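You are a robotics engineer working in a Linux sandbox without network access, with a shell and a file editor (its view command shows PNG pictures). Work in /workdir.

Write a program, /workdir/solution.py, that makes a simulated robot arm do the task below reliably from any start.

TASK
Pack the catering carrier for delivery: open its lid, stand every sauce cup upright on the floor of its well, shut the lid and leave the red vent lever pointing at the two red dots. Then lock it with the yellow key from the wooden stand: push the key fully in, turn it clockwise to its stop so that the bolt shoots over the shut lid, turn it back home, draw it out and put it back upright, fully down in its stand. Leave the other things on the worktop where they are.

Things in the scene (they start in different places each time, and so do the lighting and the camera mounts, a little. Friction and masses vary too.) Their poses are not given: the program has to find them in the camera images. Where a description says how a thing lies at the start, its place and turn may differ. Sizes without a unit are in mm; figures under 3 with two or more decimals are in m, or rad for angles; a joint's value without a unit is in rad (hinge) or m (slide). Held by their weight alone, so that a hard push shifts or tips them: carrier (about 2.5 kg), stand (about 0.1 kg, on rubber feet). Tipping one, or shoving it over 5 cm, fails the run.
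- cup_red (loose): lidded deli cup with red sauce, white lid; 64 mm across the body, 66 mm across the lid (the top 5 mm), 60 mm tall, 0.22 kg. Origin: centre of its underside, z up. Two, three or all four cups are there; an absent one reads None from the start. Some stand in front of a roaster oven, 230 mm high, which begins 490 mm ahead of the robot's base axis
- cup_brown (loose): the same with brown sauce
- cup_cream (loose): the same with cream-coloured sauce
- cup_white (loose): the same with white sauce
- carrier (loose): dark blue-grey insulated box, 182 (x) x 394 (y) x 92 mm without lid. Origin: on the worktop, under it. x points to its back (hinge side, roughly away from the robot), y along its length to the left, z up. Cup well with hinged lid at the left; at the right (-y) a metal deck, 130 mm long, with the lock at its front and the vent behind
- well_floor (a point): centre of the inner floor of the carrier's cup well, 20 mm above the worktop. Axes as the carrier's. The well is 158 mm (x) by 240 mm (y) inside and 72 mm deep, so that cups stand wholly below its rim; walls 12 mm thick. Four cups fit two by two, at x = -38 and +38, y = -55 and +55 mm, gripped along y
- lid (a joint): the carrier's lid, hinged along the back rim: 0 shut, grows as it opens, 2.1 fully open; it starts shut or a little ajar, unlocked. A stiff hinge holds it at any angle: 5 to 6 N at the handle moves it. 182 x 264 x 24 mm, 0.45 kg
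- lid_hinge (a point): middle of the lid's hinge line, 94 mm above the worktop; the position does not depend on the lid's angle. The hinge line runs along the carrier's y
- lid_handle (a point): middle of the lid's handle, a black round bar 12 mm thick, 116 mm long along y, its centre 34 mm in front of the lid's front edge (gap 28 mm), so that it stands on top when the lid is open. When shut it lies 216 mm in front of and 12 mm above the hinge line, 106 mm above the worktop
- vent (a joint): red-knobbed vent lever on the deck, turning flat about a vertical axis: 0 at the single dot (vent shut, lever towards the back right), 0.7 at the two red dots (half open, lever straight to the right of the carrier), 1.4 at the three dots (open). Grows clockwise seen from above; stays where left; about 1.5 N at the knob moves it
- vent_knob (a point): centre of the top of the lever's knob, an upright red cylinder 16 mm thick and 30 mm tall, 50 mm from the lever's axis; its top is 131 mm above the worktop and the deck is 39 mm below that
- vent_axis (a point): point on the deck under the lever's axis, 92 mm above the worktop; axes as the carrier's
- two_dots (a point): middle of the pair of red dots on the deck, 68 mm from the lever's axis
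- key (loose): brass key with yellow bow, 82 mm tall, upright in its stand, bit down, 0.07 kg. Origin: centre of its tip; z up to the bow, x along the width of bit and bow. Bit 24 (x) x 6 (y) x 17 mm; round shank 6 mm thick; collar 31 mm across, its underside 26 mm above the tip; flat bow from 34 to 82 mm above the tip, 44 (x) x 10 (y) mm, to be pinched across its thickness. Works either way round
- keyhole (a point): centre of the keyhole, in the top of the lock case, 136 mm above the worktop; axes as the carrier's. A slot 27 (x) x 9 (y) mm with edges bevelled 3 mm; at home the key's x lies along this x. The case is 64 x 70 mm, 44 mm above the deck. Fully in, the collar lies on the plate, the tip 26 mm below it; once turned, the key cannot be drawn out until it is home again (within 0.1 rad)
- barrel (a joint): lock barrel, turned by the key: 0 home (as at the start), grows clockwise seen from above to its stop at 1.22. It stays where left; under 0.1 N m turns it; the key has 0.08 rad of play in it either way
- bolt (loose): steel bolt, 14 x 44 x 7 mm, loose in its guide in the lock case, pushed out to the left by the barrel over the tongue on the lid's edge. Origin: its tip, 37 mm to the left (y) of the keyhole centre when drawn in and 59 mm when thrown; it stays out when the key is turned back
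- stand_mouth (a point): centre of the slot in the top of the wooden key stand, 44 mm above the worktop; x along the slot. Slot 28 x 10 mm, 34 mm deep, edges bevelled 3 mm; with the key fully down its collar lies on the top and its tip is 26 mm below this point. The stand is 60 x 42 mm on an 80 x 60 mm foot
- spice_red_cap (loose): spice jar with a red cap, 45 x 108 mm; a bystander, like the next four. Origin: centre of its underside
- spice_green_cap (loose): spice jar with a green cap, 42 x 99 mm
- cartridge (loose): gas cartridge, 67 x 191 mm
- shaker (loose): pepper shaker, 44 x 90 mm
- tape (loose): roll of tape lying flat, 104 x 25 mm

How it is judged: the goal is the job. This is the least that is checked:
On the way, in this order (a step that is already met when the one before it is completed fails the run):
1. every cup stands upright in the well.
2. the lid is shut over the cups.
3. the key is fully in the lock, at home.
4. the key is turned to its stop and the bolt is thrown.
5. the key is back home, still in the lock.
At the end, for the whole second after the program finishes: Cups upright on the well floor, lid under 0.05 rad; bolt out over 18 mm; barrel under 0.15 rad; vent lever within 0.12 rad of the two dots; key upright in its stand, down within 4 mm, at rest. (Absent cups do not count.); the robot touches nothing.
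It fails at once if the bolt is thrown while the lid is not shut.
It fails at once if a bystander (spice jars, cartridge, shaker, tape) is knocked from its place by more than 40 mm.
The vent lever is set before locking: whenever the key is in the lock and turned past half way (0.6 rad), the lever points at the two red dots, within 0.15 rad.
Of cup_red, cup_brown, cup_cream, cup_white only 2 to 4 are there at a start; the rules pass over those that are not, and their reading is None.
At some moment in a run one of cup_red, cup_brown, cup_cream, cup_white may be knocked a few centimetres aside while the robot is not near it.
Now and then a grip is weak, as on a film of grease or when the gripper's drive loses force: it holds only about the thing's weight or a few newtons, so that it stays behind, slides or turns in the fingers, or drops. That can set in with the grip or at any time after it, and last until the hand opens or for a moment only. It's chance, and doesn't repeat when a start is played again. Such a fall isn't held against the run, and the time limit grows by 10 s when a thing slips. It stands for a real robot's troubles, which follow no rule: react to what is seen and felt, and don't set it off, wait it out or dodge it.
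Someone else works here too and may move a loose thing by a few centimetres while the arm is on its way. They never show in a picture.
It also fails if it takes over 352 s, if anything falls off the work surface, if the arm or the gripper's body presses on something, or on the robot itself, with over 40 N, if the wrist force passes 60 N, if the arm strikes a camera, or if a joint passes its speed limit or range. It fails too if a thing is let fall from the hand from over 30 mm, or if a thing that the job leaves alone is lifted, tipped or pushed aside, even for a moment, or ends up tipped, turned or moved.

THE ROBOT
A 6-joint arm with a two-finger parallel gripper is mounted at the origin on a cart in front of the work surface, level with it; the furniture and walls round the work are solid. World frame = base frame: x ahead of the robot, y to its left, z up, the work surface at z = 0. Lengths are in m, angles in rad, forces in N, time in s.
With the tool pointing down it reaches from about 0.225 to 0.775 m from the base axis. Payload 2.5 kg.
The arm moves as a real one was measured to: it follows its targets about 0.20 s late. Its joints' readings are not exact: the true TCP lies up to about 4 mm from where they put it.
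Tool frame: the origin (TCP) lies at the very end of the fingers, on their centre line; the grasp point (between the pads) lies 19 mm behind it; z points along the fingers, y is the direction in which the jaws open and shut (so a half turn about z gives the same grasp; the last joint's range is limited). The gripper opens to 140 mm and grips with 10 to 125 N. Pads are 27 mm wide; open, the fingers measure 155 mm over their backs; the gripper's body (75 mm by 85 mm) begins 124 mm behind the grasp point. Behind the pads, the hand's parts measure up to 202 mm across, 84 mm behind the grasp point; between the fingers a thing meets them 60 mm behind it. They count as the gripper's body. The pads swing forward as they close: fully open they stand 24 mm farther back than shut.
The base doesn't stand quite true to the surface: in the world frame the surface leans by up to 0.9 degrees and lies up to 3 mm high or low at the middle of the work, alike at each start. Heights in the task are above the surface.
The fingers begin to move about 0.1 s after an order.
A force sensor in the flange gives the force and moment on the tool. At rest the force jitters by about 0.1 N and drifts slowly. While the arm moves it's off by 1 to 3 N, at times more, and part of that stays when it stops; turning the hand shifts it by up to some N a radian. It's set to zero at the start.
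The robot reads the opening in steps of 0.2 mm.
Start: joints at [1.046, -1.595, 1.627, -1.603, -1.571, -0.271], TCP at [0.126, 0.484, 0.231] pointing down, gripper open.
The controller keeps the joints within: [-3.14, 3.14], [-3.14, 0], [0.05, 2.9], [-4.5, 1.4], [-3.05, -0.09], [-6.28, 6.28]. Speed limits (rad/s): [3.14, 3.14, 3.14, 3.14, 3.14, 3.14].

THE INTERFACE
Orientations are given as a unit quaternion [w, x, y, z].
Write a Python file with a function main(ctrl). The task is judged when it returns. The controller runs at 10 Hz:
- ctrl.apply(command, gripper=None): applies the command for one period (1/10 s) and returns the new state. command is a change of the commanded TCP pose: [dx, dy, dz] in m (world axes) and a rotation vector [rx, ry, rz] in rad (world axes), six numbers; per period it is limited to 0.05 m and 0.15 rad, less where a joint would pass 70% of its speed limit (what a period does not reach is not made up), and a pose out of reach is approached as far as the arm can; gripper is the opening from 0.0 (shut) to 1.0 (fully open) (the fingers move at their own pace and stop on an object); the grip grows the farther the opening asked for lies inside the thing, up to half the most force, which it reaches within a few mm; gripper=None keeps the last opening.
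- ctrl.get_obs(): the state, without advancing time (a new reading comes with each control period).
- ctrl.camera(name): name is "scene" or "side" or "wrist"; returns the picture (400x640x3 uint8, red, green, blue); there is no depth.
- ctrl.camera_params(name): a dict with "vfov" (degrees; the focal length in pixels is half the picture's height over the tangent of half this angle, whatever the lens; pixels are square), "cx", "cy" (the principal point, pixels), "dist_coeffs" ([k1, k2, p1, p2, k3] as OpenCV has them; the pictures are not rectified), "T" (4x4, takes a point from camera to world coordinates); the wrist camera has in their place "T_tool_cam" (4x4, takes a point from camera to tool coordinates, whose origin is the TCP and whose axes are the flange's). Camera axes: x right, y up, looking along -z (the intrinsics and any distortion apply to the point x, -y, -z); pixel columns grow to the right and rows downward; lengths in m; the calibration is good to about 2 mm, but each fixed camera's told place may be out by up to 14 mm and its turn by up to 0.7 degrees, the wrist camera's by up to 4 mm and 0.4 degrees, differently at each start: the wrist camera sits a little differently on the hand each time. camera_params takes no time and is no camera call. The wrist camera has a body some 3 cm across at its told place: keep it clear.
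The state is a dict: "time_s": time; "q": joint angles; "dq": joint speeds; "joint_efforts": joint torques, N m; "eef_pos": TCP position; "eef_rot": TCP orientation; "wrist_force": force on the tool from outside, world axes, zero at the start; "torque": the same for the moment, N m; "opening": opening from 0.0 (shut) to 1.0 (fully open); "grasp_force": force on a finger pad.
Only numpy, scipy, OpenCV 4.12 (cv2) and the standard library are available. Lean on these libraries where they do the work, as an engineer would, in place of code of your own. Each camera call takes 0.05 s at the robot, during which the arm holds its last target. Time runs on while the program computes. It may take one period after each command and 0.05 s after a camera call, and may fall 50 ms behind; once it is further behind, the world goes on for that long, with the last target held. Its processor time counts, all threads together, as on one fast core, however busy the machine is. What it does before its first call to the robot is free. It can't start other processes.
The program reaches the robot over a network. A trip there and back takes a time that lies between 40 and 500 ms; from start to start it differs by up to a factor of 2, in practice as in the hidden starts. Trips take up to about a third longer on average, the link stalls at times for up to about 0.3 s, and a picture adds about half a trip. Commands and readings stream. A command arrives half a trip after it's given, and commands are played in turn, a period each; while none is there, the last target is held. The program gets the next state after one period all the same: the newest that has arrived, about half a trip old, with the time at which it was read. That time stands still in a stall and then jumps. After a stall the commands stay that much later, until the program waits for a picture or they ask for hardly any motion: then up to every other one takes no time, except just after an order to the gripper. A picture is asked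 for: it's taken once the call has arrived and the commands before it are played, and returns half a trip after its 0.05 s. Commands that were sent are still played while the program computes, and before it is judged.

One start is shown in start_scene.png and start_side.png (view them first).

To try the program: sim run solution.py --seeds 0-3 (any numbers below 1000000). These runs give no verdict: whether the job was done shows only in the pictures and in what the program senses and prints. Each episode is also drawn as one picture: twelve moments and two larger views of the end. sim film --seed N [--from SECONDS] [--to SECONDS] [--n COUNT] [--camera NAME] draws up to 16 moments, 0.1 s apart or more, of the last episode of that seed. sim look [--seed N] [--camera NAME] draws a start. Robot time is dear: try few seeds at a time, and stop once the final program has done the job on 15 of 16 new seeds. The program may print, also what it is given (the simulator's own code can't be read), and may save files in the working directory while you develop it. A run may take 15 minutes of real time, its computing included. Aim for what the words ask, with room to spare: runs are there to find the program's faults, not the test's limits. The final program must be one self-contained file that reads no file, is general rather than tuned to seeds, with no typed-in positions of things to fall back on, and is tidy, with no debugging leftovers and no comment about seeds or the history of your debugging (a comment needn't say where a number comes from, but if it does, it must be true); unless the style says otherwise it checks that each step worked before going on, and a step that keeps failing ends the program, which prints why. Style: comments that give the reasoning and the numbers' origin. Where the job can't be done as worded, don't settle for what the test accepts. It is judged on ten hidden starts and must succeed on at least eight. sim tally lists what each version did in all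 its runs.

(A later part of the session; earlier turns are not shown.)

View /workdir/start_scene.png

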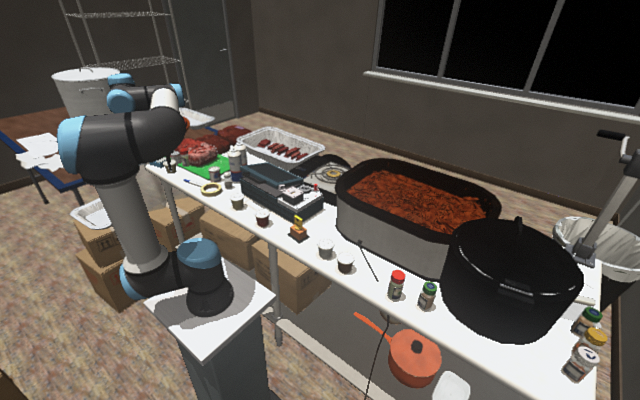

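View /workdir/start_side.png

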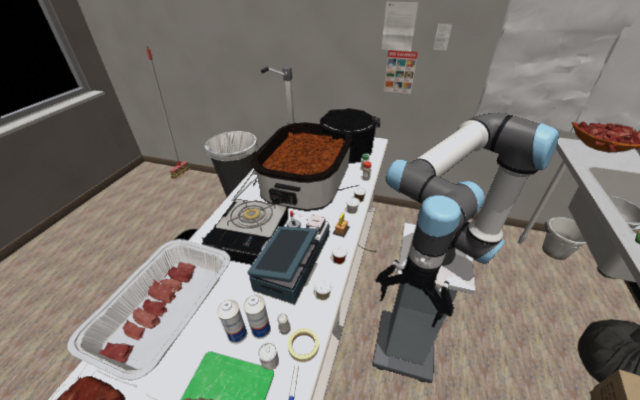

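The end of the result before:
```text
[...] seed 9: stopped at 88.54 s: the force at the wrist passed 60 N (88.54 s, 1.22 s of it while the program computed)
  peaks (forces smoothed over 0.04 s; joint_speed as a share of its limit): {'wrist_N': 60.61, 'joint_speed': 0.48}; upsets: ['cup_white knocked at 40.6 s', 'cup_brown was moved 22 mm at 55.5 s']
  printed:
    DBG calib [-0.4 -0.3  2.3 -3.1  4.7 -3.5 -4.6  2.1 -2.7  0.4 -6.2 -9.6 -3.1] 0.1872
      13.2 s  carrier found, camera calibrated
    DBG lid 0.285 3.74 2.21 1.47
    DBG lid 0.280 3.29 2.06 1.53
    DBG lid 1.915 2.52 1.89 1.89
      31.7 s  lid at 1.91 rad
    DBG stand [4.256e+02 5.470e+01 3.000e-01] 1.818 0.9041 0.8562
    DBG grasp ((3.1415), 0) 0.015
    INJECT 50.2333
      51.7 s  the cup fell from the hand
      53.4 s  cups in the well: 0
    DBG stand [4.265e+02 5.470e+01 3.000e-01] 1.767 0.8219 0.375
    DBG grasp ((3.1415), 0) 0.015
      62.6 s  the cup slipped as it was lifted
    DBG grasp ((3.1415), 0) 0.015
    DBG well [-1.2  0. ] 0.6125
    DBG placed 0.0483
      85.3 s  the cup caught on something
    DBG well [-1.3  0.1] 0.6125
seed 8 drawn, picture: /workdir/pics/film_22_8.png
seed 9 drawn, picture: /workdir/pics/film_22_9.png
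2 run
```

```bash
cd /workdir; python3 dev/show.py f_9 53.4 55.5 57.5 62.6 82 87; python3 dev/lg.py f_9 55 68 4;python3 dev/lg.py f_9 81.5 83.5; python3 dev/pk.py f_8;  sed -n '/^seed 9:/,$p' data/f.txt | sed -n '/53.4 s/,/85.3/p' | grep 'DBG cup'
```

View /workdir/data/m.png

```text
55.3 cz 175.7 | 476.6 -19.5 192.5 3.151 | -2.3 4.9 -1.0 | -0.03 -0.03 0.02 | 140.0 139.9 0.0
55.6 cz 151.5 | 450.5 -97.4 177.9 3.143 | -3.9 4.2 -0.3 | -0.16 0.00 0.02 | 140.0 139.9 0.0
56.1 cz 151.5 | 445.1 -111.7 152.5 3.142 | -3.4 4.5 -0.3 | -0.05 -0.04 0.02 | 140.0 139.9 0.0
57.0 cz 143.0 | 445.0 -111.9 151.5 3.142 | -3.5 4.4 -0.2 | -0.05 -0.04 0.02 | 84.0 139.9 0.0
57.4 cz 81.3 | 435.4 -117.4 137.9 3.142 | -4.0 4.2 1.2 | -0.05 -0.03 0.02 | 84.0 84.0 0.0
57.6 cz 75.4 | 428.6 -121.1 103.9 3.142 | -3.7 4.7 -1.0 | -0.04 0.02 0.02 | 84.0 84.0 0.0
58.2 cz 75.4 | 426.9 -121.5 75.5 3.142 | -3.2 4.3 -0.1 | -0.03 -0.01 0.02 | 84.0 84.0 0.0
58.9 cz 63.4 | 427.0 -121.6 75.3 3.142 | -3.2 4.5 0.0 | -0.03 -0.03 0.01 | 84.0 84.0 0.0
59.3 cz 44.2 | 427.0 -121.5 62.5 3.142 | -3.1 4.5 -0.0 | -0.04 -0.02 0.02 | 84.0 84.0 0.0
59.7 cz 27.4 | 427.0 -121.5 44.2 3.142 | -3.6 4.5 0.1 | -0.04 -0.02 0.01 | 84.0 84.0 0.0
60.1 cz 27.4 | 426.9 -121.4 28.6 3.142 | -3.5 4.7 -0.2 | -0.04 -0.02 0.02 | 84.0 84.0 0.0
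60.5 cz 27.4 | 426.9 -121.5 27.4 3.142 | -3.6 4.4 -0.1 | -0.05 -0.01 0.02 | 63.5 84.0 0.0
60.9 cz 27.4 | 427.1 -121.5 27.5 3.142 | -3.5 4.1 1.9 | -0.09 -0.10 0.00 | 63.5 64.3 21.3
61.3 cz 37.4 | 427.1 -121.5 27.5 3.142 | -3.4 4.3 2.0 | -0.08 -0.08 0.02 | 63.5 64.3 21.3
61.7 cz 47.4 | 426.8 -121.4 34.6 3.142 | -3.2 4.2 -2.1 | -0.01 -0.01 0.02 | 63.5 64.3 19.7
62.1 cz 47.4 | 426.9 -121.4 46.6 3.142 | -3.3 4.7 -1.7 | 0.04 -0.03 0.02 | 63.5 64.1 17.1
62.9 cz 46.2 | 426.9 -121.4 47.3 3.142 | -3.2 4.5 -1.9 | -0.05 -0.06 0.03 | 63.5 64.1 17.0
63.3 cz 37.1 | 427.0 -121.4 45.8 3.142 | -3.5 5.3 1.1 | 0.17 -0.01 0.03 | 63.5 64.1 17.5
63.7 cz 31.4 | 427.0 -121.5 36.8 3.142 | -3.3 4.5 2.1 | 0.05 -0.02 0.01 | 63.5 64.1 20.5
64.1 cz 39.9 | 426.7 -121.3 33.8 3.141 | -3.8 4.3 -2.1 | -0.04 -0.00 0.02 | 63.5 64.1 21.4
64.5 cz 39.9 | 426.8 -121.4 39.4 3.142 | -3.2 4.6 -2.0 | -0.04 -0.02 0.04 | 63.5 64.1 19.4
64.9 cz 39.7 | 426.8 -121.4 39.8 3.142 | -3.1 4.1 -1.6 | -0.07 -0.05 0.02 | 63.5 64.1 19.3
65.3 cz 39.7 | 426.9 -121.4 39.6 3.142 | -3.6 4.7 1.3 | 0.12 0.11 0.02 | 63.5 64.1 19.5
65.7 cz 39.7 | 426.9 -121.4 39.4 3.142 | -3.5 4.7 -0.2 | -0.03 -0.00 0.02 | 84.0 82.0 0.0
66.0 cz 54.7 | 426.9 -121.4 39.7 3.142 | -3.4 4.4 -0.7 | -0.03 -0.01 0.02 | 84.0 84.0 0.0
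66.5 cz 87.2 | 426.9 -121.4 56.1 3.142 | -3.4 4.4 -0.8 | -0.04 -0.01 0.01 | 84.0 84.0 0.0
66.9 cz 127.3 | 427.1 -121.5 84.6 3.142 | -3.7 4.1 -0.5 | -0.04 -0.01 0.01 | 140.0 84.0 0.0
67.3 cz 175.5 | 427.4 -121.7 130.5 3.142 | -3.2 5.2 -1.1 | -0.02 0.03 0.02 | 140.0 139.9 0.0
67.7 cz 151.4 | 440.4 -121.9 171.1 3.142 | -3.6 4.7 0.7 | -0.04 -0.06 0.02 | 140.0 139.9 0.0
81.6 cz 108.0 | 594.5 275.6 107.7 3.181 | -3.8 4.8 -2.9 | -0.01 -0.03 0.02 | 63.5 64.3 29.9
81.7 cz 107.8 | 594.5 275.6 107.7 3.181 | -3.7 4.5 -2.9 | -0.01 -0.03 0.03 | 63.5 64.3 29.9
81.8 cz 107.4 | 594.5 275.6 107.7 3.181 | -3.8 4.7 -3.0 | -0.02 -0.02 0.02 | 63.5 64.3 29.9
81.9 cz 107.0 | 594.5 275.6 107.7 3.181 | -3.8 4.6 -3.0 | -0.01 -0.03 0.03 | 63.5 64.3 29.9
82.0 cz 106.6 | 594.5 275.6 107.6 3.181 | -3.7 4.6 -2.9 | 0.00 -0.03 0.03 | 63.5 64.3 29.9
82.1 cz 106.2 | 594.5 275.6 107.4 3.181 | -3.9 5.0 -3.0 | -0.01 -0.02 0.02 | 63.5 64.3 29.9
82.2 cz 105.8 | 594.5 275.6 107.1 3.181 | -3.9 4.9 -3.2 | 0.00 -0.02 0.02 | 63.5 64.3 29.9
82.3 cz 105.4 | 594.5 275.6 106.8 3.181 | -3.8 4.8 -3.1 | -0.01 -0.03 0.02 | 63.5 64.3 29.9
82.4 cz 105.0 | 594.5 275.6 106.3 3.181 | -3.8 4.5 -2.8 | -0.01 -0.02 0.02 | 63.5 64.3 29.9
82.5 cz 104.6 | 594.5 275.6 105.9 3.181 | -4.0 4.5 -2.6 | -0.01 -0.03 0.02 | 63.5 64.3 29.9
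82.6 cz 104.2 | 594.5 275.6 105.5 3.181 | -4.1 4.7 -2.7 | -0.02 -0.02 0.02 | 63.5 64.3 29.9
82.7 cz 103.8 | 594.5 275.6 105.2 3.181 | -4.2 4.7 -2.8 | -0.01 -0.03 0.02 | 63.5 64.3 29.9
82.8 cz 103.4 | 594.5 275.6 104.7 3.181 | -4.2 4.5 -2.9 | -0.01 -0.03 0.02 | 63.5 64.3 29.9
82.9 cz 103.0 | 594.5 275.6 104.3 3.181 | -4.1 4.7 -2.9 | -0.00 -0.03 0.02 | 63.5 64.3 29.9
83.0 cz 102.6 | 594.5 275.6 104.0 3.181 | -4.1 4.5 -2.6 | -0.01 -0.03 0.01 | 63.5 64.3 29.9
83.1 cz 102.2 | 594.5 275.6 103.6 3.181 | -4.0 4.4 -2.6 | -0.01 -0.04 0.02 | 63.5 64.3 29.9
83.2 cz 101.8 | 594.5 275.6 103.2 3.181 | -4.0 4.5 -2.6 | -0.01 -0.03 0.01 | 63.5 64.3 29.9
83.3 cz 101.4 | 594.5 275.6 102.7 3.181 | -4.2 4.3 -2.5 | -0.01 -0.03 0.02 | 63.5 64.3 29.9
83.4 cz 101.0 | 594.6 275.6 102.4 3.181 | -4.0 4.2 -2.6 | -0.01 -0.03 0.01 | 63.5 64.3 29.9
83.5 cz 100.6 | 594.5 275.6 101.9 3.181 | -4.0 4.4 -2.7 | -0.01 -0.02 -0.00 | 63.5 64.3 29.9
f_8 139.6:[-9  5 34] 178.6:[-7  0 29] 194.7:[-4  2 23] 156.1:[-3  0 15] 204.7:[-2  1 14]
    DBG cup [ 370.4 -207.     0. ] 0.81 False
    DBG cup [ 427.2 -121.8    0. ] 0.78 False
    DBG cup [ 427.2 -121.6   -0. ] 0.78 False
    DBG cup [-8. -5.  0.] 0.53 False
    DBG cup [ 370.7 -207.6   -0. ] 0.81 False
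    DBG cup [ 426.9 -122.5   -0. ] 0.8 False
    DBG cup [ 426.8 -122.4    0. ] 0.79 False
    DBG cup [-0.3  0.   0. ] 0.77 False
    DBG cup [-1.6  0.3  0. ] 0.83 False
```

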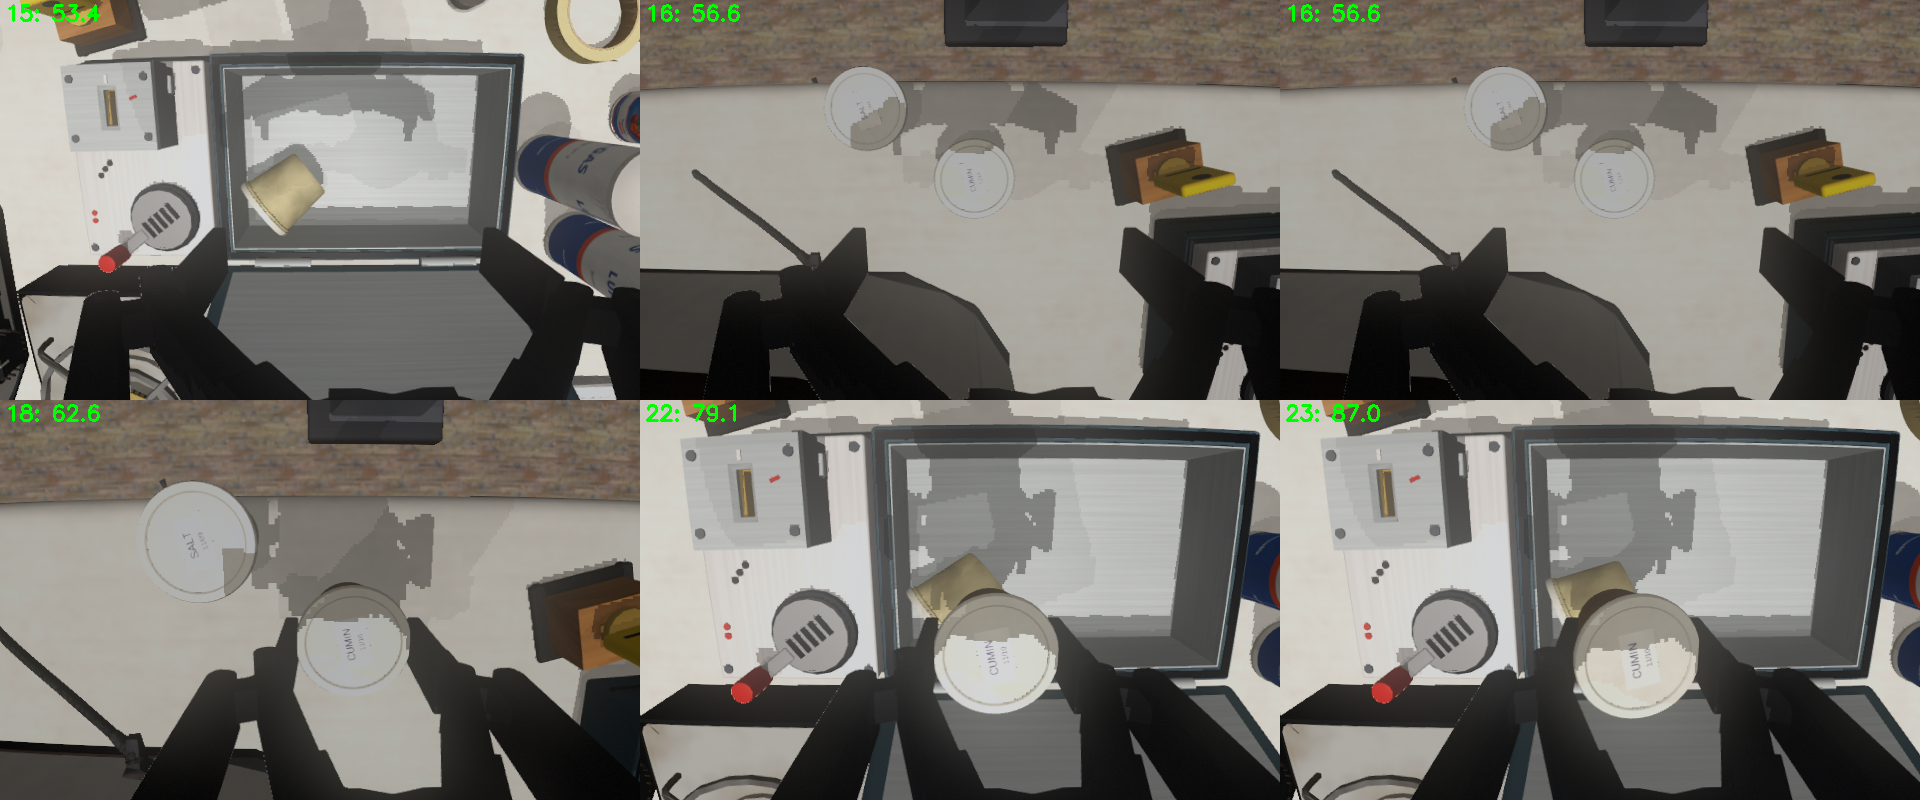

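```bash
cd /workdir; PYTHONPATH=dev python3 - <<'E'
from ed import *
import re
rep("        self.slipped = False  # whether a cup has slipped, and so may have fallen over\n","        self.packed = []  # and of those in the well\n")
rep("# world positions of those still on the worktop","# world positions of the cups on the worktop")
rep('''        if self.room(self.on_cup(cup, *best), others) < -3 * MM:  # the shapes are generous
            raise Failure("there is no room for the hand round a cup")
        return best
''','''        fits = self.room(self.on_cup(cup, *best), others) > -3 * MM  # the shapes are generous
        return best if fits else None
''')
rep('''    def cup_grasp(self, cup, others):
        """The turn and lean of the hand that leave it room round a cup, plain ones preferred."""
''','''    def cup_grasp(self, cup):
        """The plainest yaw and lean of the hand that leave it room round a cup, or None."""
        others = apart_from(self.cups + self.packed, cup)

''')
rep("def pick_cup(self, cup, packed):","def pick_cup(self, cup):")
rep("        yaw, lean = self.cup_grasp(cup, apart_from(self.cups + packed, cup))\n",'''        choice = self.cup_grasp(cup)
        if choice is None:
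            self.say("there is no room for the hand round the cup")
            return None
        yaw, lean = choice
''')
rep('''            self.slipped = True
            if not arm.holding:
                return None
            arm.set_down(grasp, 0.025, arm.hold(2))
''','''            if arm.holding:
                arm.set_down(grasp, 0.01, arm.hold(2))
''')
rep('''                self.slipped = True
                return
''','''                return
''')
rep('''        for _ in range(self.TRIES):
            view = arm.look()
            if not arm.holding:''','''        for attempt in range(self.TRIES):
            view = arm.look()
            if not arm.holding:''')
rep("0.07 if self.cup_shift(view, lean) < 2.5 * MM else 0.02","0.07 if attempt == 0 and self.cup_shift(view, lean) < 2.5 * MM else 0.012")
rep('''"""World positions of the cups that stand on the well's floor."""''','''"""Find the cups that stand on the well's floor."""''')
rep("        return find_cups(view, self.carrier, WELL","        self.packed = find_cups(view, self.carrier, WELL")
between("        count, packed, surveys","    # ---- vent",'''        surveys = 1
        for _ in range(14):  # four cups, and room for slips and for cups that get moved
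            if not self.cups and surveys < self.TRIES:  # one may have been knocked out of sight
                self.survey()
                surveys += 1
            if not self.cups:
                break
            # From the left, so that no cup is carried over one that is still waiting.
            cup = max(self.cups, key=lambda c: (self.cup_grasp(c) is not None, c[1]))
            if len(self.free_slots(self.packed)) < min(len(self.cups), 4 - len(self.packed)):
                cup = max(self.packed, key=off_slot)  # it fell into the well and is in the way
            others = apart_from(self.packed, cup)
            slots = self.free_slots(others)
            if not slots:
                raise Failure("there is no room left in the well")
            lean = self.pick_cup(cup)
            if lean is None:
                continue
            y = to_local(self.carrier, cup)[1]
            self.place_cup(lean, min(slots, key=lambda s: (-s[0], abs(s[1] - y))))  # rear first
            self.inspect_well()
            self.say(f"cups in the well: {len(self.packed)}")
            if len(self.packed) <= len(others):
                waiting = len(self.cups)
                self.survey()
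                if len(self.cups) + len(self.packed) <= waiting + len(others):
                    raise Failure("a cup has fallen over, and cannot be stood up again")
        if self.cups:
            raise Failure("cups are left on the worktop")
        if len(self.packed) < 2:
            raise Failure("fewer than two cups were found")

''')
rep("arm.feel(start, 0.015, 3, zero)","arm.feel(start, 0.006, 3, zero)")
save()
import ed
t=ed.s
open('dev/solution_dbg.py','w').write(t)
t='\n'.join(l for l in t.split('\n') if 'DBG' not in l)
open('solution.py','w').write(t)
E
awk 'length>100' solution.py; sed -n '/^# -* arm$/,$p' solution.py
```

```text
# --------------------------------------------------------------------------------- arm

class Arm:
    """Streams poses to the controller and keeps track of the pose that was commanded."""

    def __init__(self, ctrl):
        self.ctrl = ctrl
        self.lens = Lens(ctrl.camera_params("wrist"))
        self.obs = ctrl.get_obs()
        self.target = self.tool
        self.jaws = STROKE  # the opening asked for

    @property
    def tool(self):
        turn = Rotation.from_quat(np.roll(self.obs["eef_rot"], -1))
        return pose(self.obs["eef_pos"], turn.as_rotvec())

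    @property
    def gap(self):
        return self.obs["opening"] * STROKE

    @property
    def wrench(self):
        return np.r_[self.obs["wrist_force"], self.obs["torque"]]

    def step(self, T):
        command = np.r_[T[:3, 3] - self.target[:3, 3], turn_between(self.target, T)]
        self.obs = self.ctrl.apply(command, float(np.clip(self.jaws / STROKE, 0, 1)))
        self.target = T

    def hold(self, periods):
        """Stand still; returns the mean wrench."""
        readings = []
        for _ in range(periods):
            self.step(self.target)
            readings.append(self.wrench)
        return np.mean(readings, 0)

    def plan(self, waypoints, speed, spin):
        """One pose per period through the waypoints, with soft starts, stops and corners."""
        poses = [self.target]
        for goal in waypoints:
            start = poses[-1]
            shift, turn = goal[:3, 3] - start[:3, 3], turn_between(start, goal)
            n = int(max(np.linalg.norm(shift) / speed, np.linalg.norm(turn) / spin) / DT) + 1
            for s in np.arange(1, n + 1) / n:
                T = pose(start[:3, 3] + s * shift, s * turn)
                T[:3, :3] = T[:3, :3] @ start[:3, :3]
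                poses.append(T)
        ramp = 4 if speed > 0.06 else 2
        poses = np.array([poses[0]] * (ramp - 2) + poses + [poses[-1]] * (ramp - 1))
        windows = [poses[i:i + ramp] for i in range(len(poses) - ramp + 1)]
        return [pose(w[:, :3, 3].mean(0), Rotation.from_matrix(w[:, :3, :3]).mean().as_rotvec())
                for w in windows]

    def move(self, *waypoints, speed=0.28, spin=1.2):
        """Free move. The default rates keep all joints under the controller's 70% limit."""
        for T in self.plan(waypoints, speed, spin):
            self.step(T)

    def settle(self):
        """Wait until the late-running arm has arrived, or has stopped short."""
        for waited in range(25):
            self.step(self.target)
            arrived = (distance(self.tool, self.target) < 0.4 * MM
                       and np.linalg.norm(turn_between(self.tool, self.target)) < 0.003)
            if arrived or (waited > 9 and np.abs(self.obs["dq"]).max() < 0.005):
                return

    def feel(self, goal, speed, limit, zero):
        """Move straight to `goal`, but stop where it resists by `limit` N. True if it did."""
        way = goal[:3, 3] - self.target[:3, 3]
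        way /= np.linalg.norm(way)
        for T in self.plan([goal], speed, 0.5) + [goal] * 15:
            self.step(T)
            if (zero - self.wrench)[:3] @ way > limit:
                # The commands have run ahead of the reading: take that lead back at once.
                self.step(shifted(T, way * (way @ (self.tool[:3, 3] - T[:3, 3]))))
                return True
            if T is goal and distance(self.tool, goal) < 0.4 * MM:
                break
        return False

    def set_down(self, goal, speed, zero):
        """Lower a held thing until it rests, which is expected with the tool at `goal`.

        The arm is stiff (9 N/mm) and stops half a second late, so the last stretch is crept.
        """
        if self.feel(shifted(goal, 4 * MM * Z), speed, 4, zero):
            # Early, or the sensor's drift: back off and feel again from a fresh zero.
            self.move(shifted(self.target, 3 * MM * Z), speed=0.02)
            self.settle()
            zero = self.hold(2)
        self.feel(shifted(goal, -5 * MM * Z), 0.004, 1.5, zero)

    def look(self):
        self.settle()
        image = self.ctrl.camera("wrist")
        self.obs = self.ctrl.get_obs()
        if distance(self.tool, self.target) > 2 * MM:  # the controller has cut a command short
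            self.hold(5)
            self.target = self.tool
        return View(image, self.lens, self.tool)

    def open(self, gap):
        self.jaws = gap
        for _ in range(25):
            self.step(self.target)
            if abs(self.gap - gap) < 1.5 * MM:
                return

    def grip(self, width, force):
        """Close on a thing `width` wide with about `force` N. True if it is firmly held.

        The grip is kept moderate, so that a jammed thing slides before the wrist is overloaded.
        """
        self.jaws = width - (force + 5) / 11 * MM  # measured: 11 N per mm, less 5 N
        for _ in range(25):
            self.hold(1)
            if self.holding or self.gap < self.jaws + 0.5 * MM:
                break
        self.hold(2)
        if self.obs["grasp_force"] < 0.7 * force:
            self.jaws -= 1.5 * MM
            self.hold(7)
        return self.obs["grasp_force"] > 0.6 * force and abs(self.gap - width) < 5 * MM

    @property
    def holding(self):
        return self.obs["grasp_force"] > 0.5


# --------------------------------------------------------------------------------- job

def hand_points(gap):
    """Points on the outside of the hand, in the tool frame, at a given opening."""
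    half = gap / MM / 2
    knuckles = 64 + 0.53 * half  # 101 mm when fully open
    levels = [(0, 13.5, half), (0, 13.5, half + 8), (30, 13.5, half + 12), (60, 15, half + 24),
              (80, 19, (half + 24 + knuckles) / 2), (103, 19, knuckles), (143, 38, 60),
              (175, 38, 43), (205, 38, 43)]
    return np.array([(sx * x, sy * y, -back) for back, x, y in levels
                     for sx in (-1, 0, 1) for sy in (-1, 1)]) * MM


def box_clearance(points, T, low, high):
    p = to_local(T, points)
    beyond = np.maximum(np.array(low) * MM - p, p - np.array(high) * MM)
    return (np.linalg.norm(np.maximum(beyond, 0), axis=1) + np.minimum(beyond.max(1), 0)).min()


def roaster_clearance(points):
    """The roaster is a fixture: 230 mm high, from x = 490 mm on, its left end at y = -40 mm.

    Its corner looks about 160 mm in radius; 100 mm errs on the safe side.
    """
    x, y, z = points.T
    beside = np.hypot(np.maximum(0.59 - x, 0), np.maximum(y + 0.14, 0)) - 0.1
    return np.maximum(beside, z - 0.235).min()


def apart_from(cups, cup):
    """The cups without the one that stands at `cup`."""
    return [c for c in cups if np.linalg.norm(c - cup) > 55 * MM]


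class Job:
    TRIES = 4
    CUP_GRASP = 26 * MM  # TCP above a cup's underside: the pads cover the cup's upper half
    # A cup that falls far bounces and tips, so its underside is carried just clear of the
    # well's rim (92 mm) and of the key in its stand (100 mm).
    OVER_RIM, OVER_KEY = 108 * MM, 120 * MM
    CUP_JAWS = 84 * MM
    KEY_JAWS = 30 * MM
    KEY_HOVER = KEY_DEPTH + 25 * MM
    # The hand on the middle of the bow, leaning so that the camera sees the key's side.
    KEY_GRASP = hand(BOW_CENTRE * Z, 0, 0.3) @ pose(PAD_CENTRE * Z)

    def __init__(self, ctrl):
        self.arm = Arm(ctrl)
        self.carrier = self.table = self.stand = None
        self.lid = None
        self.cups = []  # world positions of the cups on the worktop
        self.packed = []  # and of those in the well
        self.key_grasp = self.KEY_GRASP  # the tool's pose in the frame of the key it holds

    def say(self, text):
        print(f"{self.arm.obs['time_s']:6.1f} s  {text}")

    def travel(self, goal, height):
        """Go to `goal`, crossing over at `height` or above."""
        here = self.arm.target
        self.arm.move(*[shifted(T, (height - T[2, 3]) * Z) for T in (here, goal)
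                        if T[2, 3] < height - 5 * MM], goal)

    # ---- finding the carrier

    def deck_view(self, yaw, lean=0.0):
        """Tool pose with the deck in the part of the picture that the fingers leave free."""
        return self.carrier @ hand(DECK + 0.115 * Z, yaw, lean) @ pose(-0.04 * X)

    def find_carrier(self):
        """Find the deck and calibrate on it: turning shows the mount's x and y, leaning its z."""
        arm = self.arm
        arm.move(hand((0.42, 0.33, 0.27), 2.5), hand((0.56, 0.10, 0.27)))
        view = arm.look()
        self.carrier = search_carrier(view, view.camera[:3, 3] + 0.03 * X)
        if len(find_marks(view, self.carrier)[0]) < 5:
            raise Failure("the carrier's deck is not in sight")
        sightings = []
        for yaw, lean in ((4.4, 0), (np.pi, 0.5), (np.pi, 0), (np.pi / 2, 0)):
            arm.move(self.deck_view(yaw, lean))
            view = arm.look()
            rough = search_carrier(view, to_world(self.carrier, KEYHOLE))
            sightings.append((view, *find_marks(view, rough)))
        self.carrier = calibrate(arm.lens, sightings, self.carrier)
        # The carrier's underside gives the worktop's plane, which leans a little.
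        normal = self.carrier[:3, 2]
        self.table = pose(normal @ self.carrier[:3, 3] / normal[2] * Z, np.cross(Z, normal))
        self.say("carrier found, camera calibrated")

    def update_carrier(self, view):
        """Measure the carrier's pose anew. False if the view does not show enough of the deck."""
        found = track_carrier(view, self.carrier, 5)
        if found is None:
            rough = search_carrier(view, to_world(self.carrier, KEYHOLE))
            level = slid(self.table, np.r_[rough[:2, 3], yaw_of(rough)])
            offset = to_local(level, to_world(rough, KEYHOLE)) - KEYHOLE
            found = track_carrier(view, slid(level, np.r_[offset[:2], 0]), 5)
        if found is not None:
            self.carrier = found
        return found is not None

    def inspect_deck(self, yaw=np.pi):
        """Look at the deck from above the roaster's height; returns the view."""
        for offset in (0.0, 0.03, -0.03):
            self.travel(self.deck_view(yaw) @ pose((-0.03, offset, -0.04)), 0.23)
            view = self.arm.look()
            if self.update_carrier(view):
                return view
        raise Failure("the carrier's deck is not in sight")

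    # ---- lid

    def inspect_lid(self):
        """Measure carrier and lid from the front, where the lid shows at any angle."""
        arm = self.arm
        arm.jaws = STROKE
        for x, y, lean in ((-0.11, 0, 0.5), (-0.05, -0.03, 0.25), (-0.11, -0.05, 0.5)):
            arm.move(self.carrier @ hand((x, y, 0.345), lean=lean))
            view = arm.look()
            if self.update_carrier(view):
                self.lid = find_lid(view, self.carrier)
                if self.lid is not None:
                    return
        raise Failure("cannot make out the carrier and its lid")

    def handle_grasp(self, angle, give=0.0):
        """The hand on the handle (`give` nearer the hinge); the bar turns between the pads.

        The wrist leans towards the robot throughout, or the open lid would be out of reach.
        """
        bar = to_world(lid_frame(angle), HANDLE + give * X)
        return self.carrier @ pose(bar, -0.5 * Y) @ hand((0, 0, 0), np.pi / 2) @ pose(17 * MM * Z)

    def swing_lid(self, goal):
        """Lead the lid by its handle to the angle `goal`. Returns the angle then seen, or None."""
        arm = self.arm
        grasp = self.handle_grasp(self.lid)
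        arm.jaws = 32 * MM
        arm.move(shifted(grasp @ pose(-0.05 * Z), 0.02 * Z), grasp @ pose(-0.035 * Z))
        arm.open(32 * MM)
        angle = find_lid(arm.look(), self.carrier)
        if angle is None or abs(angle - self.lid) > 0.07:
            self.say("the handle is not where it was")
            return None
        self.lid, zero = angle, arm.hold(1)
        if not arm.feel(self.handle_grasp(angle), 0.035, 8, zero) and arm.grip(12 * MM, 20):
            s = np.linspace(0, 1, int(abs(goal - self.lid) / 0.3 / DT) + 9)[1:]  # 0.3 rad/s
            give = 0.0
            for angle in self.lid + (goal - self.lid) * s * s * (3 - 2 * s):
                arm.step(self.handle_grasp(angle, give))
                force = (arm.wrench - zero)[:3]
                if np.linalg.norm(force) > 30 or not arm.holding:
                    self.say("the lid does not follow the hand")
                    break
                # Yield along the lid so as not to drag the carrier. With the arm's 9 N/mm this
                # undoes a tenth of the force per period, which its half second of delay allows.
                inward = force @ (self.carrier @ lid_frame(angle))[:3, 0]
                give = np.clip(give + 0.012 * MM * inward, -4 * MM, 4 * MM)
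            arm.settle()
        arm.open(32 * MM)
        arm.move(arm.target @ pose(-0.035 * Z), speed=0.1)
        angle = find_lid(arm.look(), self.carrier)
        arm.move(arm.target @ pose(-0.04 * Z))
        return angle

    def set_lid(self, goal, tolerance):
        for _ in range(self.TRIES):
            self.inspect_lid()
            angle = self.swing_lid(goal)
            if angle is not None and abs(angle - goal) < tolerance:
                self.say(f"lid at {abs(angle):.2f} rad")
                return
        raise Failure(f"the lid does not go to {goal} rad")

    # ---- cups

    def survey(self):
        """Look along the strip of worktop between its front edge and the carrier and roaster."""
        self.cups = []
        self.arm.jaws = STROKE
        stations = (0.28, 0.02, -0.22)
        for y in stations if self.arm.target[1, 3] > 0 else stations[::-1]:
            self.travel(hand((0.45, y, 0.26)), 0.25)
            view = self.arm.look()
            self.note_cups(find_cups(view, self.table, np.array([0.47, y, 0]), 0.14, 0.21))
            if y == stations[1]:
                self.update_stand(view, np.array([0.44, y]), 0.1, 0.22)
        if self.stand is None:
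            raise Failure("the key stand is not in sight")

    def update_stand(self, view, centre, half_x, half_y):
        found = find_stand(view, self.table, centre, half_x, half_y)
        if found is not None:
            self.stand = found
        return found is not None

    def in_carrier(self, point):
        return np.all(np.abs(to_local(self.carrier, point)[:2]) < (91 * MM, 197 * MM))

    def note_cups(self, seen):
        for cup in seen:
            if not self.in_carrier(cup):
                self.cups = apart_from(self.cups, cup) + [cup]

    def room(self, tool, cups):
        """Least distance between the hand, opened for a cup, and the things round it."""
        points = to_world(tool, hand_points(self.CUP_JAWS))
        room = [roaster_clearance(points),
                box_clearance(points, self.stand, (-30, -21, 0), (30, 21, 100))]
        room += [box_clearance(points, self.carrier, *part) for part in CARRIER_PARTS]
< truncated lines 343-397 >
...          return None
        grasp = self.on_cup(close[0], yaw, lean)
        if not arm.feel(grasp, 0.05, 8, arm.hold(1)) and arm.grip(2 * CUP_RADIUS, 22):
            arm.move(shifted(grasp, 20 * MM * Z), speed=0.08)
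            if self.cup_shift(arm.look(), lean) < 5 * MM:
                self.cups = apart_from(self.cups, cup)
                return lean
            self.say("the cup slipped as it was lifted")
            if arm.holding:
                arm.set_down(grasp, 0.01, arm.hold(2))
        arm.open(self.CUP_JAWS)
        arm.move(shifted(arm.target, 0.05 * Z), speed=0.12)
        return None

    def cup_shift(self, view, lean):
        """How far the held cup's lid appears from where it was gripped: 0.4 of its slide."""
        cup = view.tool @ np.linalg.inv(self.on_cup(self.table[:3, 3], np.pi, lean)) @ self.table
        seen = find_cups(view, cup, np.zeros(3), 8 * MM, 8 * MM)
        return np.linalg.norm(seen[0] - cup[:3, 3]) if seen and self.arm.holding else np.inf

    def place_cup(self, lean, slot):
        """Carry the lifted cup to a slot of the well and stand it there."""
        arm = self.arm

        def over(x, y, height):
            at = to_world(self.carrier, (x, y, height))
            return self.on_cup(at, yaw_of(self.carrier) + np.pi, lean)

        start, route = to_local(self.carrier, arm.target[:3, 3]), []
        height = self.OVER_KEY if start[1] < -0.02 else self.OVER_RIM
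        arm.move(shifted(arm.target, (over(*start[:2], height)[2, 3] - arm.target[2, 3]) * Z),
                 speed=0.15)
        if start[1] < -0.02:  # round the front of the lock, turning once clear of the roaster
            front = over(-0.145, max(start[1], -0.24), height)
            route = [shifted(arm.target, front[:3, 3] - arm.target[:3, 3]),
                     over(-0.145, -0.02, height)]
        arm.move(*route, over(*slot[:2], self.OVER_RIM), speed=0.25)
        for attempt in range(self.TRIES):
            view = arm.look()
            if not arm.holding:
                self.say("the cup fell from the hand")
                return
            if not well_in_place(view, self.carrier):
                self.inspect_deck()
                self.travel(over(*slot[:2], self.OVER_RIM), 0.24)
                view = arm.look()
            # A cup that has slid lands early, so it is lowered slowly all the way.
            speed = 0.07 if attempt == 0 and self.cup_shift(view, lean) < 2.5 * MM else 0.012
            arm.set_down(over(*slot), speed, arm.hold(2))
            height = arm.tool[2, 3] - over(*slot)[2, 3]
            if height < CUP_HEIGHT - self.CUP_GRASP:  # no higher than sliding can account for
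                arm.open(78 * MM)
                arm.move(shifted(arm.target, 0.07 * Z), speed=0.15)
                return
            self.say("the cup caught on something")
            arm.move(over(*slot[:2], self.OVER_RIM), speed=0.1)
        raise Failure("a cup does not go down into the well")

    def inspect_well(self):
        """Find the cups that stand on the well's floor."""
        arm = self.arm
        self.travel(self.carrier @ hand((0.03, 0.045, 0.2)), 0.16)
        arm.open(STROKE)
        view = arm.look()
        self.update_carrier(view)
        self.packed = find_cups(view, self.carrier, WELL, 0.05, 0.09)

    def free_slots(self, packed):
        """The slots with room for a cup and for the fingers beside it."""
        def free(at):
            tool = self.on_cup(at, yaw_of(self.carrier) + np.pi, 0)
            return (all(np.linalg.norm(at - c) > 2 * CUP_RADIUS + 3 * MM for c in packed)
                    and self.room(tool, packed) > -1 * MM)

        return [slot for slot in SLOTS if free(to_world(self.carrier, slot))]

    def pack_cups(self):
        def off_slot(cup):
            return min(np.linalg.norm(to_local(self.carrier, cup) - slot) for slot in SLOTS)

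        self.survey()
        surveys = 1
        for _ in range(14):  # four cups, and room for slips and for cups that get moved
            if not self.cups and surveys < self.TRIES:  # one may have been knocked out of sight
                self.survey()
                surveys += 1
            if not self.cups:
                break
            # From the left, so that no cup is carried over one that is still waiting.
            cup = max(self.cups, key=lambda c: (self.cup_grasp(c) is not None, c[1]))
            if len(self.free_slots(self.packed)) < min(len(self.cups), 4 - len(self.packed)):
                cup = max(self.packed, key=off_slot)  # it fell into the well and is in the way
            others = apart_from(self.packed, cup)
            slots = self.free_slots(others)
            if not slots:
                raise Failure("there is no room left in the well")
            lean = self.pick_cup(cup)
            if lean is None:
                continue
            y = to_local(self.carrier, cup)[1]
            self.place_cup(lean, min(slots, key=lambda s: (-s[0], abs(s[1] - y))))  # rear first
            self.inspect_well()
            self.say(f"cups in the well: {len(self.packed)}")
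            if len(self.packed) <= len(others):
                waiting = len(self.cups)
                self.survey()
                if len(self.cups) + len(self.packed) <= waiting + len(others):
                    raise Failure("a cup has fallen over, and cannot be stood up again")
        if self.cups:
            raise Failure("cups are left on the worktop")
        if len(self.packed) < 2:
            raise Failure("fewer than two cups were found")

    # ---- vent

    def set_vent(self):
        arm = self.arm

        def on_knob(angle):
            at = knob_frame(angle)[:3, 3] + 19 * MM * Z
            return self.carrier @ hand(at, np.pi / 2)

        for attempt in range(self.TRIES + 1):
            arm.jaws = 40 * MM
            angle = find_vent(self.inspect_deck(np.pi / 2), self.carrier)
            if angle is not None and abs(angle - VENT_GOAL) < 0.05:
                self.say(f"vent at {angle:.2f} rad")
                return
            if angle is None or attempt == self.TRIES:
                continue
            arm.move(shifted(on_knob(angle), 0.05 * Z), shifted(on_knob(angle), 0.03 * Z))
            arm.settle()
            if not arm.feel(on_knob(angle), 0.04, 6, arm.hold(1)) and arm.grip(16 * MM, 10):
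                arm.move(*[on_knob(a) for a in np.linspace(angle, VENT_GOAL, 6)[1:]], speed=0.03)
                arm.settle()
            arm.open(40 * MM)
        raise Failure("the vent lever cannot be set")

    # ---- key

    def stand_seat(self):
        """The key's pose when it is fully down in the stand."""
        return self.stand @ pose((STAND_HEIGHT - KEY_DEPTH) * Z)

    def lock_seat(self):
        """The key's pose when it is fully in the lock, at home."""
        return self.carrier @ pose(KEYHOLE - KEY_DEPTH * Z, np.pi * Z)

    def with_key(self, seat, height=0.0, angle=0.0):
        """Tool pose that holds the key `height` above a seat, turned clockwise by `angle`."""
        return seat @ pose(height * Z, -angle * Z) @ self.key_grasp

    def inspect_stand(self):
        """Find the stand with the camera straight above it."""
        for offset in (-0.065, -0.11, -0.02):
            self.travel(hand(self.stand[:3, 3] + (0, offset, 0.25), np.pi / 2), 0.24)
            if self.update_stand(self.arm.look(), self.stand[:3, 3], 0.1, 0.1):
                return
        raise Failure("the key stand is not in sight")

    def grip_key(self, seat):
        """Take hold of the key where it sits in stand or lock. True if it is firmly held."""
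        arm = self.arm
        self.key_grasp = self.KEY_GRASP
        arm.open(self.KEY_JAWS)
        above = self.with_key(seat, 0.06)
        self.travel(above, 0.2 if distance(arm.target, above) > 0.08 else 0)
        key = fit_key(arm.look(), seat)
        if key is None:
            return False
        # The pads will centre and square the key; only along the slot must the hand follow it.
        grasp = self.with_key(seat @ pose(to_local(seat, key[:3, 3])[0] * X))
        return not arm.feel(grasp, 0.05, 6, arm.hold(1)) and arm.grip(11 * MM, 22)

    def draw_key(self):
        """Draw the held key up out of its slot. False if it catches or stays behind."""
        arm = self.arm
        start, zero = arm.target, arm.hold(2)
        # Slowly while the bit could catch under the lock's plate and lift the carrier.
        if not arm.feel(shifted(start, 8 * MM * Z), 0.008, 6, zero):
            arm.move(shifted(start, 18 * MM * Z), speed=0.04)
            view = arm.look()
            if key_in_place(view, view.tool @ np.linalg.inv(self.key_grasp)):
                arm.move(shifted(start, 40 * MM * Z), speed=0.06)
                return True
        self.say("the key did not come along")
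        arm.feel(start, 0.006, 3, zero)
        return False

    def track_key(self, view):
        """Measure how the key sits in the hand, if it has shifted."""
        if not self.arm.holding:
            raise Failure("the key fell from the hand")
        if not key_in_place(view, view.tool @ np.linalg.inv(self.key_grasp)):
            self.say("the key has shifted in the hand")
            key = fit_held_key(view, view.tool @ np.linalg.inv(self.KEY_GRASP))
            if key is not None:
                self.key_grasp = np.linalg.inv(key) @ view.tool

    def push_key_in(self, seat):
        """Lower the key by feel until its collar is down. False, and out again, if it jams."""
        arm = self.arm
        arm.move(self.with_key(seat, KEY_DEPTH + 7 * MM), speed=0.06)
        arm.settle()
        zero = arm.hold(2)
        if not arm.feel(self.with_key(seat, KEY_DEPTH - 6 * MM), 0.008, 4, zero):  # the mouth
            arm.set_down(self.with_key(seat), 0.02, zero)
        view = arm.look()
        key = view.tool @ np.linalg.inv(self.key_grasp)
        if to_local(seat, key[:3, 3])[2] < 6 * MM:
            # A weakly held key may instead have stopped on the mouth and slid up the pads.
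            if key_in_place(view, key) or fit_key(view, seat) is not None:
                return True
        self.say("the key did not go in")
        arm.move(self.with_key(seat, self.KEY_HOVER), speed=0.05)
        return False

    def insert_key(self, seat, relocate):
        """Put the held key into `seat()`; relocate(view) measures the seat anew."""
        arm = self.arm
        # Across the slot the pads centre the key; a miss can only be along it.
        for offset in (0, 0, 4, -4, 8, -8):
            self.travel(self.with_key(seat(), self.KEY_HOVER), 0.215)
            view = arm.look()
            self.track_key(view)
            relocate(view)
            if distance(arm.target, self.with_key(seat(), self.KEY_HOVER)) > 0.04:
                self.travel(self.with_key(seat(), self.KEY_HOVER), 0.215)
            if self.push_key_in(seat() @ pose(offset * MM * X)):
                return
        raise Failure("the key does not go into its slot")

    def relocate_lock(self, view):
        found = track_carrier(view, self.carrier, 4)
        if found is None:
            self.inspect_deck()
        else:  # the lock's four screws give its place well, its turn less so
            self.carrier = shifted(self.carrier,
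                                   to_world(found, KEYHOLE) - to_world(self.carrier, KEYHOLE))

    def relocate_stand(self, view):
        found = find_stand(view, self.table, self.stand[:3, 3], 0.01, 0.01)
        if found is None or distance(found, self.stand) > 2 * MM:
            self.inspect_stand()

    def regrip_in_lock(self):
        for _ in range(self.TRIES):
            if self.grip_key(self.lock_seat()):
                return
        raise Failure("cannot take hold of the key in the lock")

    def turn_key(self, key, start, end):
        steps = np.linspace(start, end, int(abs(end - start) / 0.06) + 2)[1:]
        self.arm.move(*[self.with_key(key, angle=a) for a in steps], spin=0.7)
        self.arm.settle()

    def throw_bolt(self):
        """Turn the key to its stop and back home. True if the stop was felt where it belongs."""
        arm = self.arm
        # A light push on the collar keeps the bit from scraping under the plate.
        key = shifted(arm.target, -0.3 * MM * Z) @ np.linalg.inv(self.key_grasp)
        zero, gap = arm.hold(2), arm.gap
        stop, angle, reached = BARREL_STOP + KEY_PLAY, 0.0, None
        while reached is None and angle < stop + 0.25:
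            angle += 0.04 if angle < stop - 0.08 else 0.01
            arm.step(self.with_key(key, angle=angle))
            # About the tool's axis, forces have next to no lever. Weak fingers are prised open.
            torque = (zero - arm.wrench)[3:] @ arm.tool[:3, 2]
            turned = -turn_between(self.with_key(key), arm.tool)[2]
            if torque > (0.25 if turned > stop - 0.06 else 0.7) or arm.gap > gap + 1.5 * MM:
                reached = turned
        self.turn_key(key, angle, -KEY_PLAY - 0.02)  # the barrel trails the key by the play
        self.turn_key(key, -KEY_PLAY - 0.02, 0)
        return reached is not None and reached > stop - 0.06

    def lock(self):
        arm = self.arm
        for _ in range(self.TRIES):
            arm.open(self.KEY_JAWS)
            self.inspect_stand()
            if self.grip_key(self.stand_seat()) and self.draw_key():
                break
        else:
            raise Failure("cannot take the key from its stand")
        self.insert_key(self.lock_seat, self.relocate_lock)
        self.say("key in the lock")
        if self.key_grasp is not self.KEY_GRASP:
            self.regrip_in_lock()
        for _ in range(self.TRIES):
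            if self.throw_bolt():
                break
            self.regrip_in_lock()
        else:
            raise Failure("the key does not turn to its stop")
        self.say("bolt thrown, key back home")

    def return_key(self):
        arm = self.arm
        for _ in range(self.TRIES):
            if self.draw_key():
                break
            self.regrip_in_lock()
            self.turn_key(self.lock_seat(), 0, -KEY_PLAY - 0.04)
            self.turn_key(self.lock_seat(), -KEY_PLAY - 0.04, 0)
        else:
            raise Failure("the key does not come out of the lock")
        self.insert_key(self.stand_seat, self.relocate_stand)
        arm.open(self.KEY_JAWS)
        arm.move(shifted(arm.target, 0.07 * Z), speed=0.1)
        if fit_key(arm.look(), self.stand_seat()) is None:
            raise Failure("the key does not sit in its stand")
        self.say("key back in its stand")

    def run(self):
        self.find_carrier()
        self.set_lid(LID_OPEN, 0.12)
        self.pack_cups()
        self.set_lid(0.0, 0.025)
        self.set_vent()
        self.lock()
        self.return_key()
        self.say("done")


def main(ctrl):
    job = Job(ctrl)
    try:
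        job.run()
    except Failure as reason:
        job.say(f"giving up: {reason}")
```

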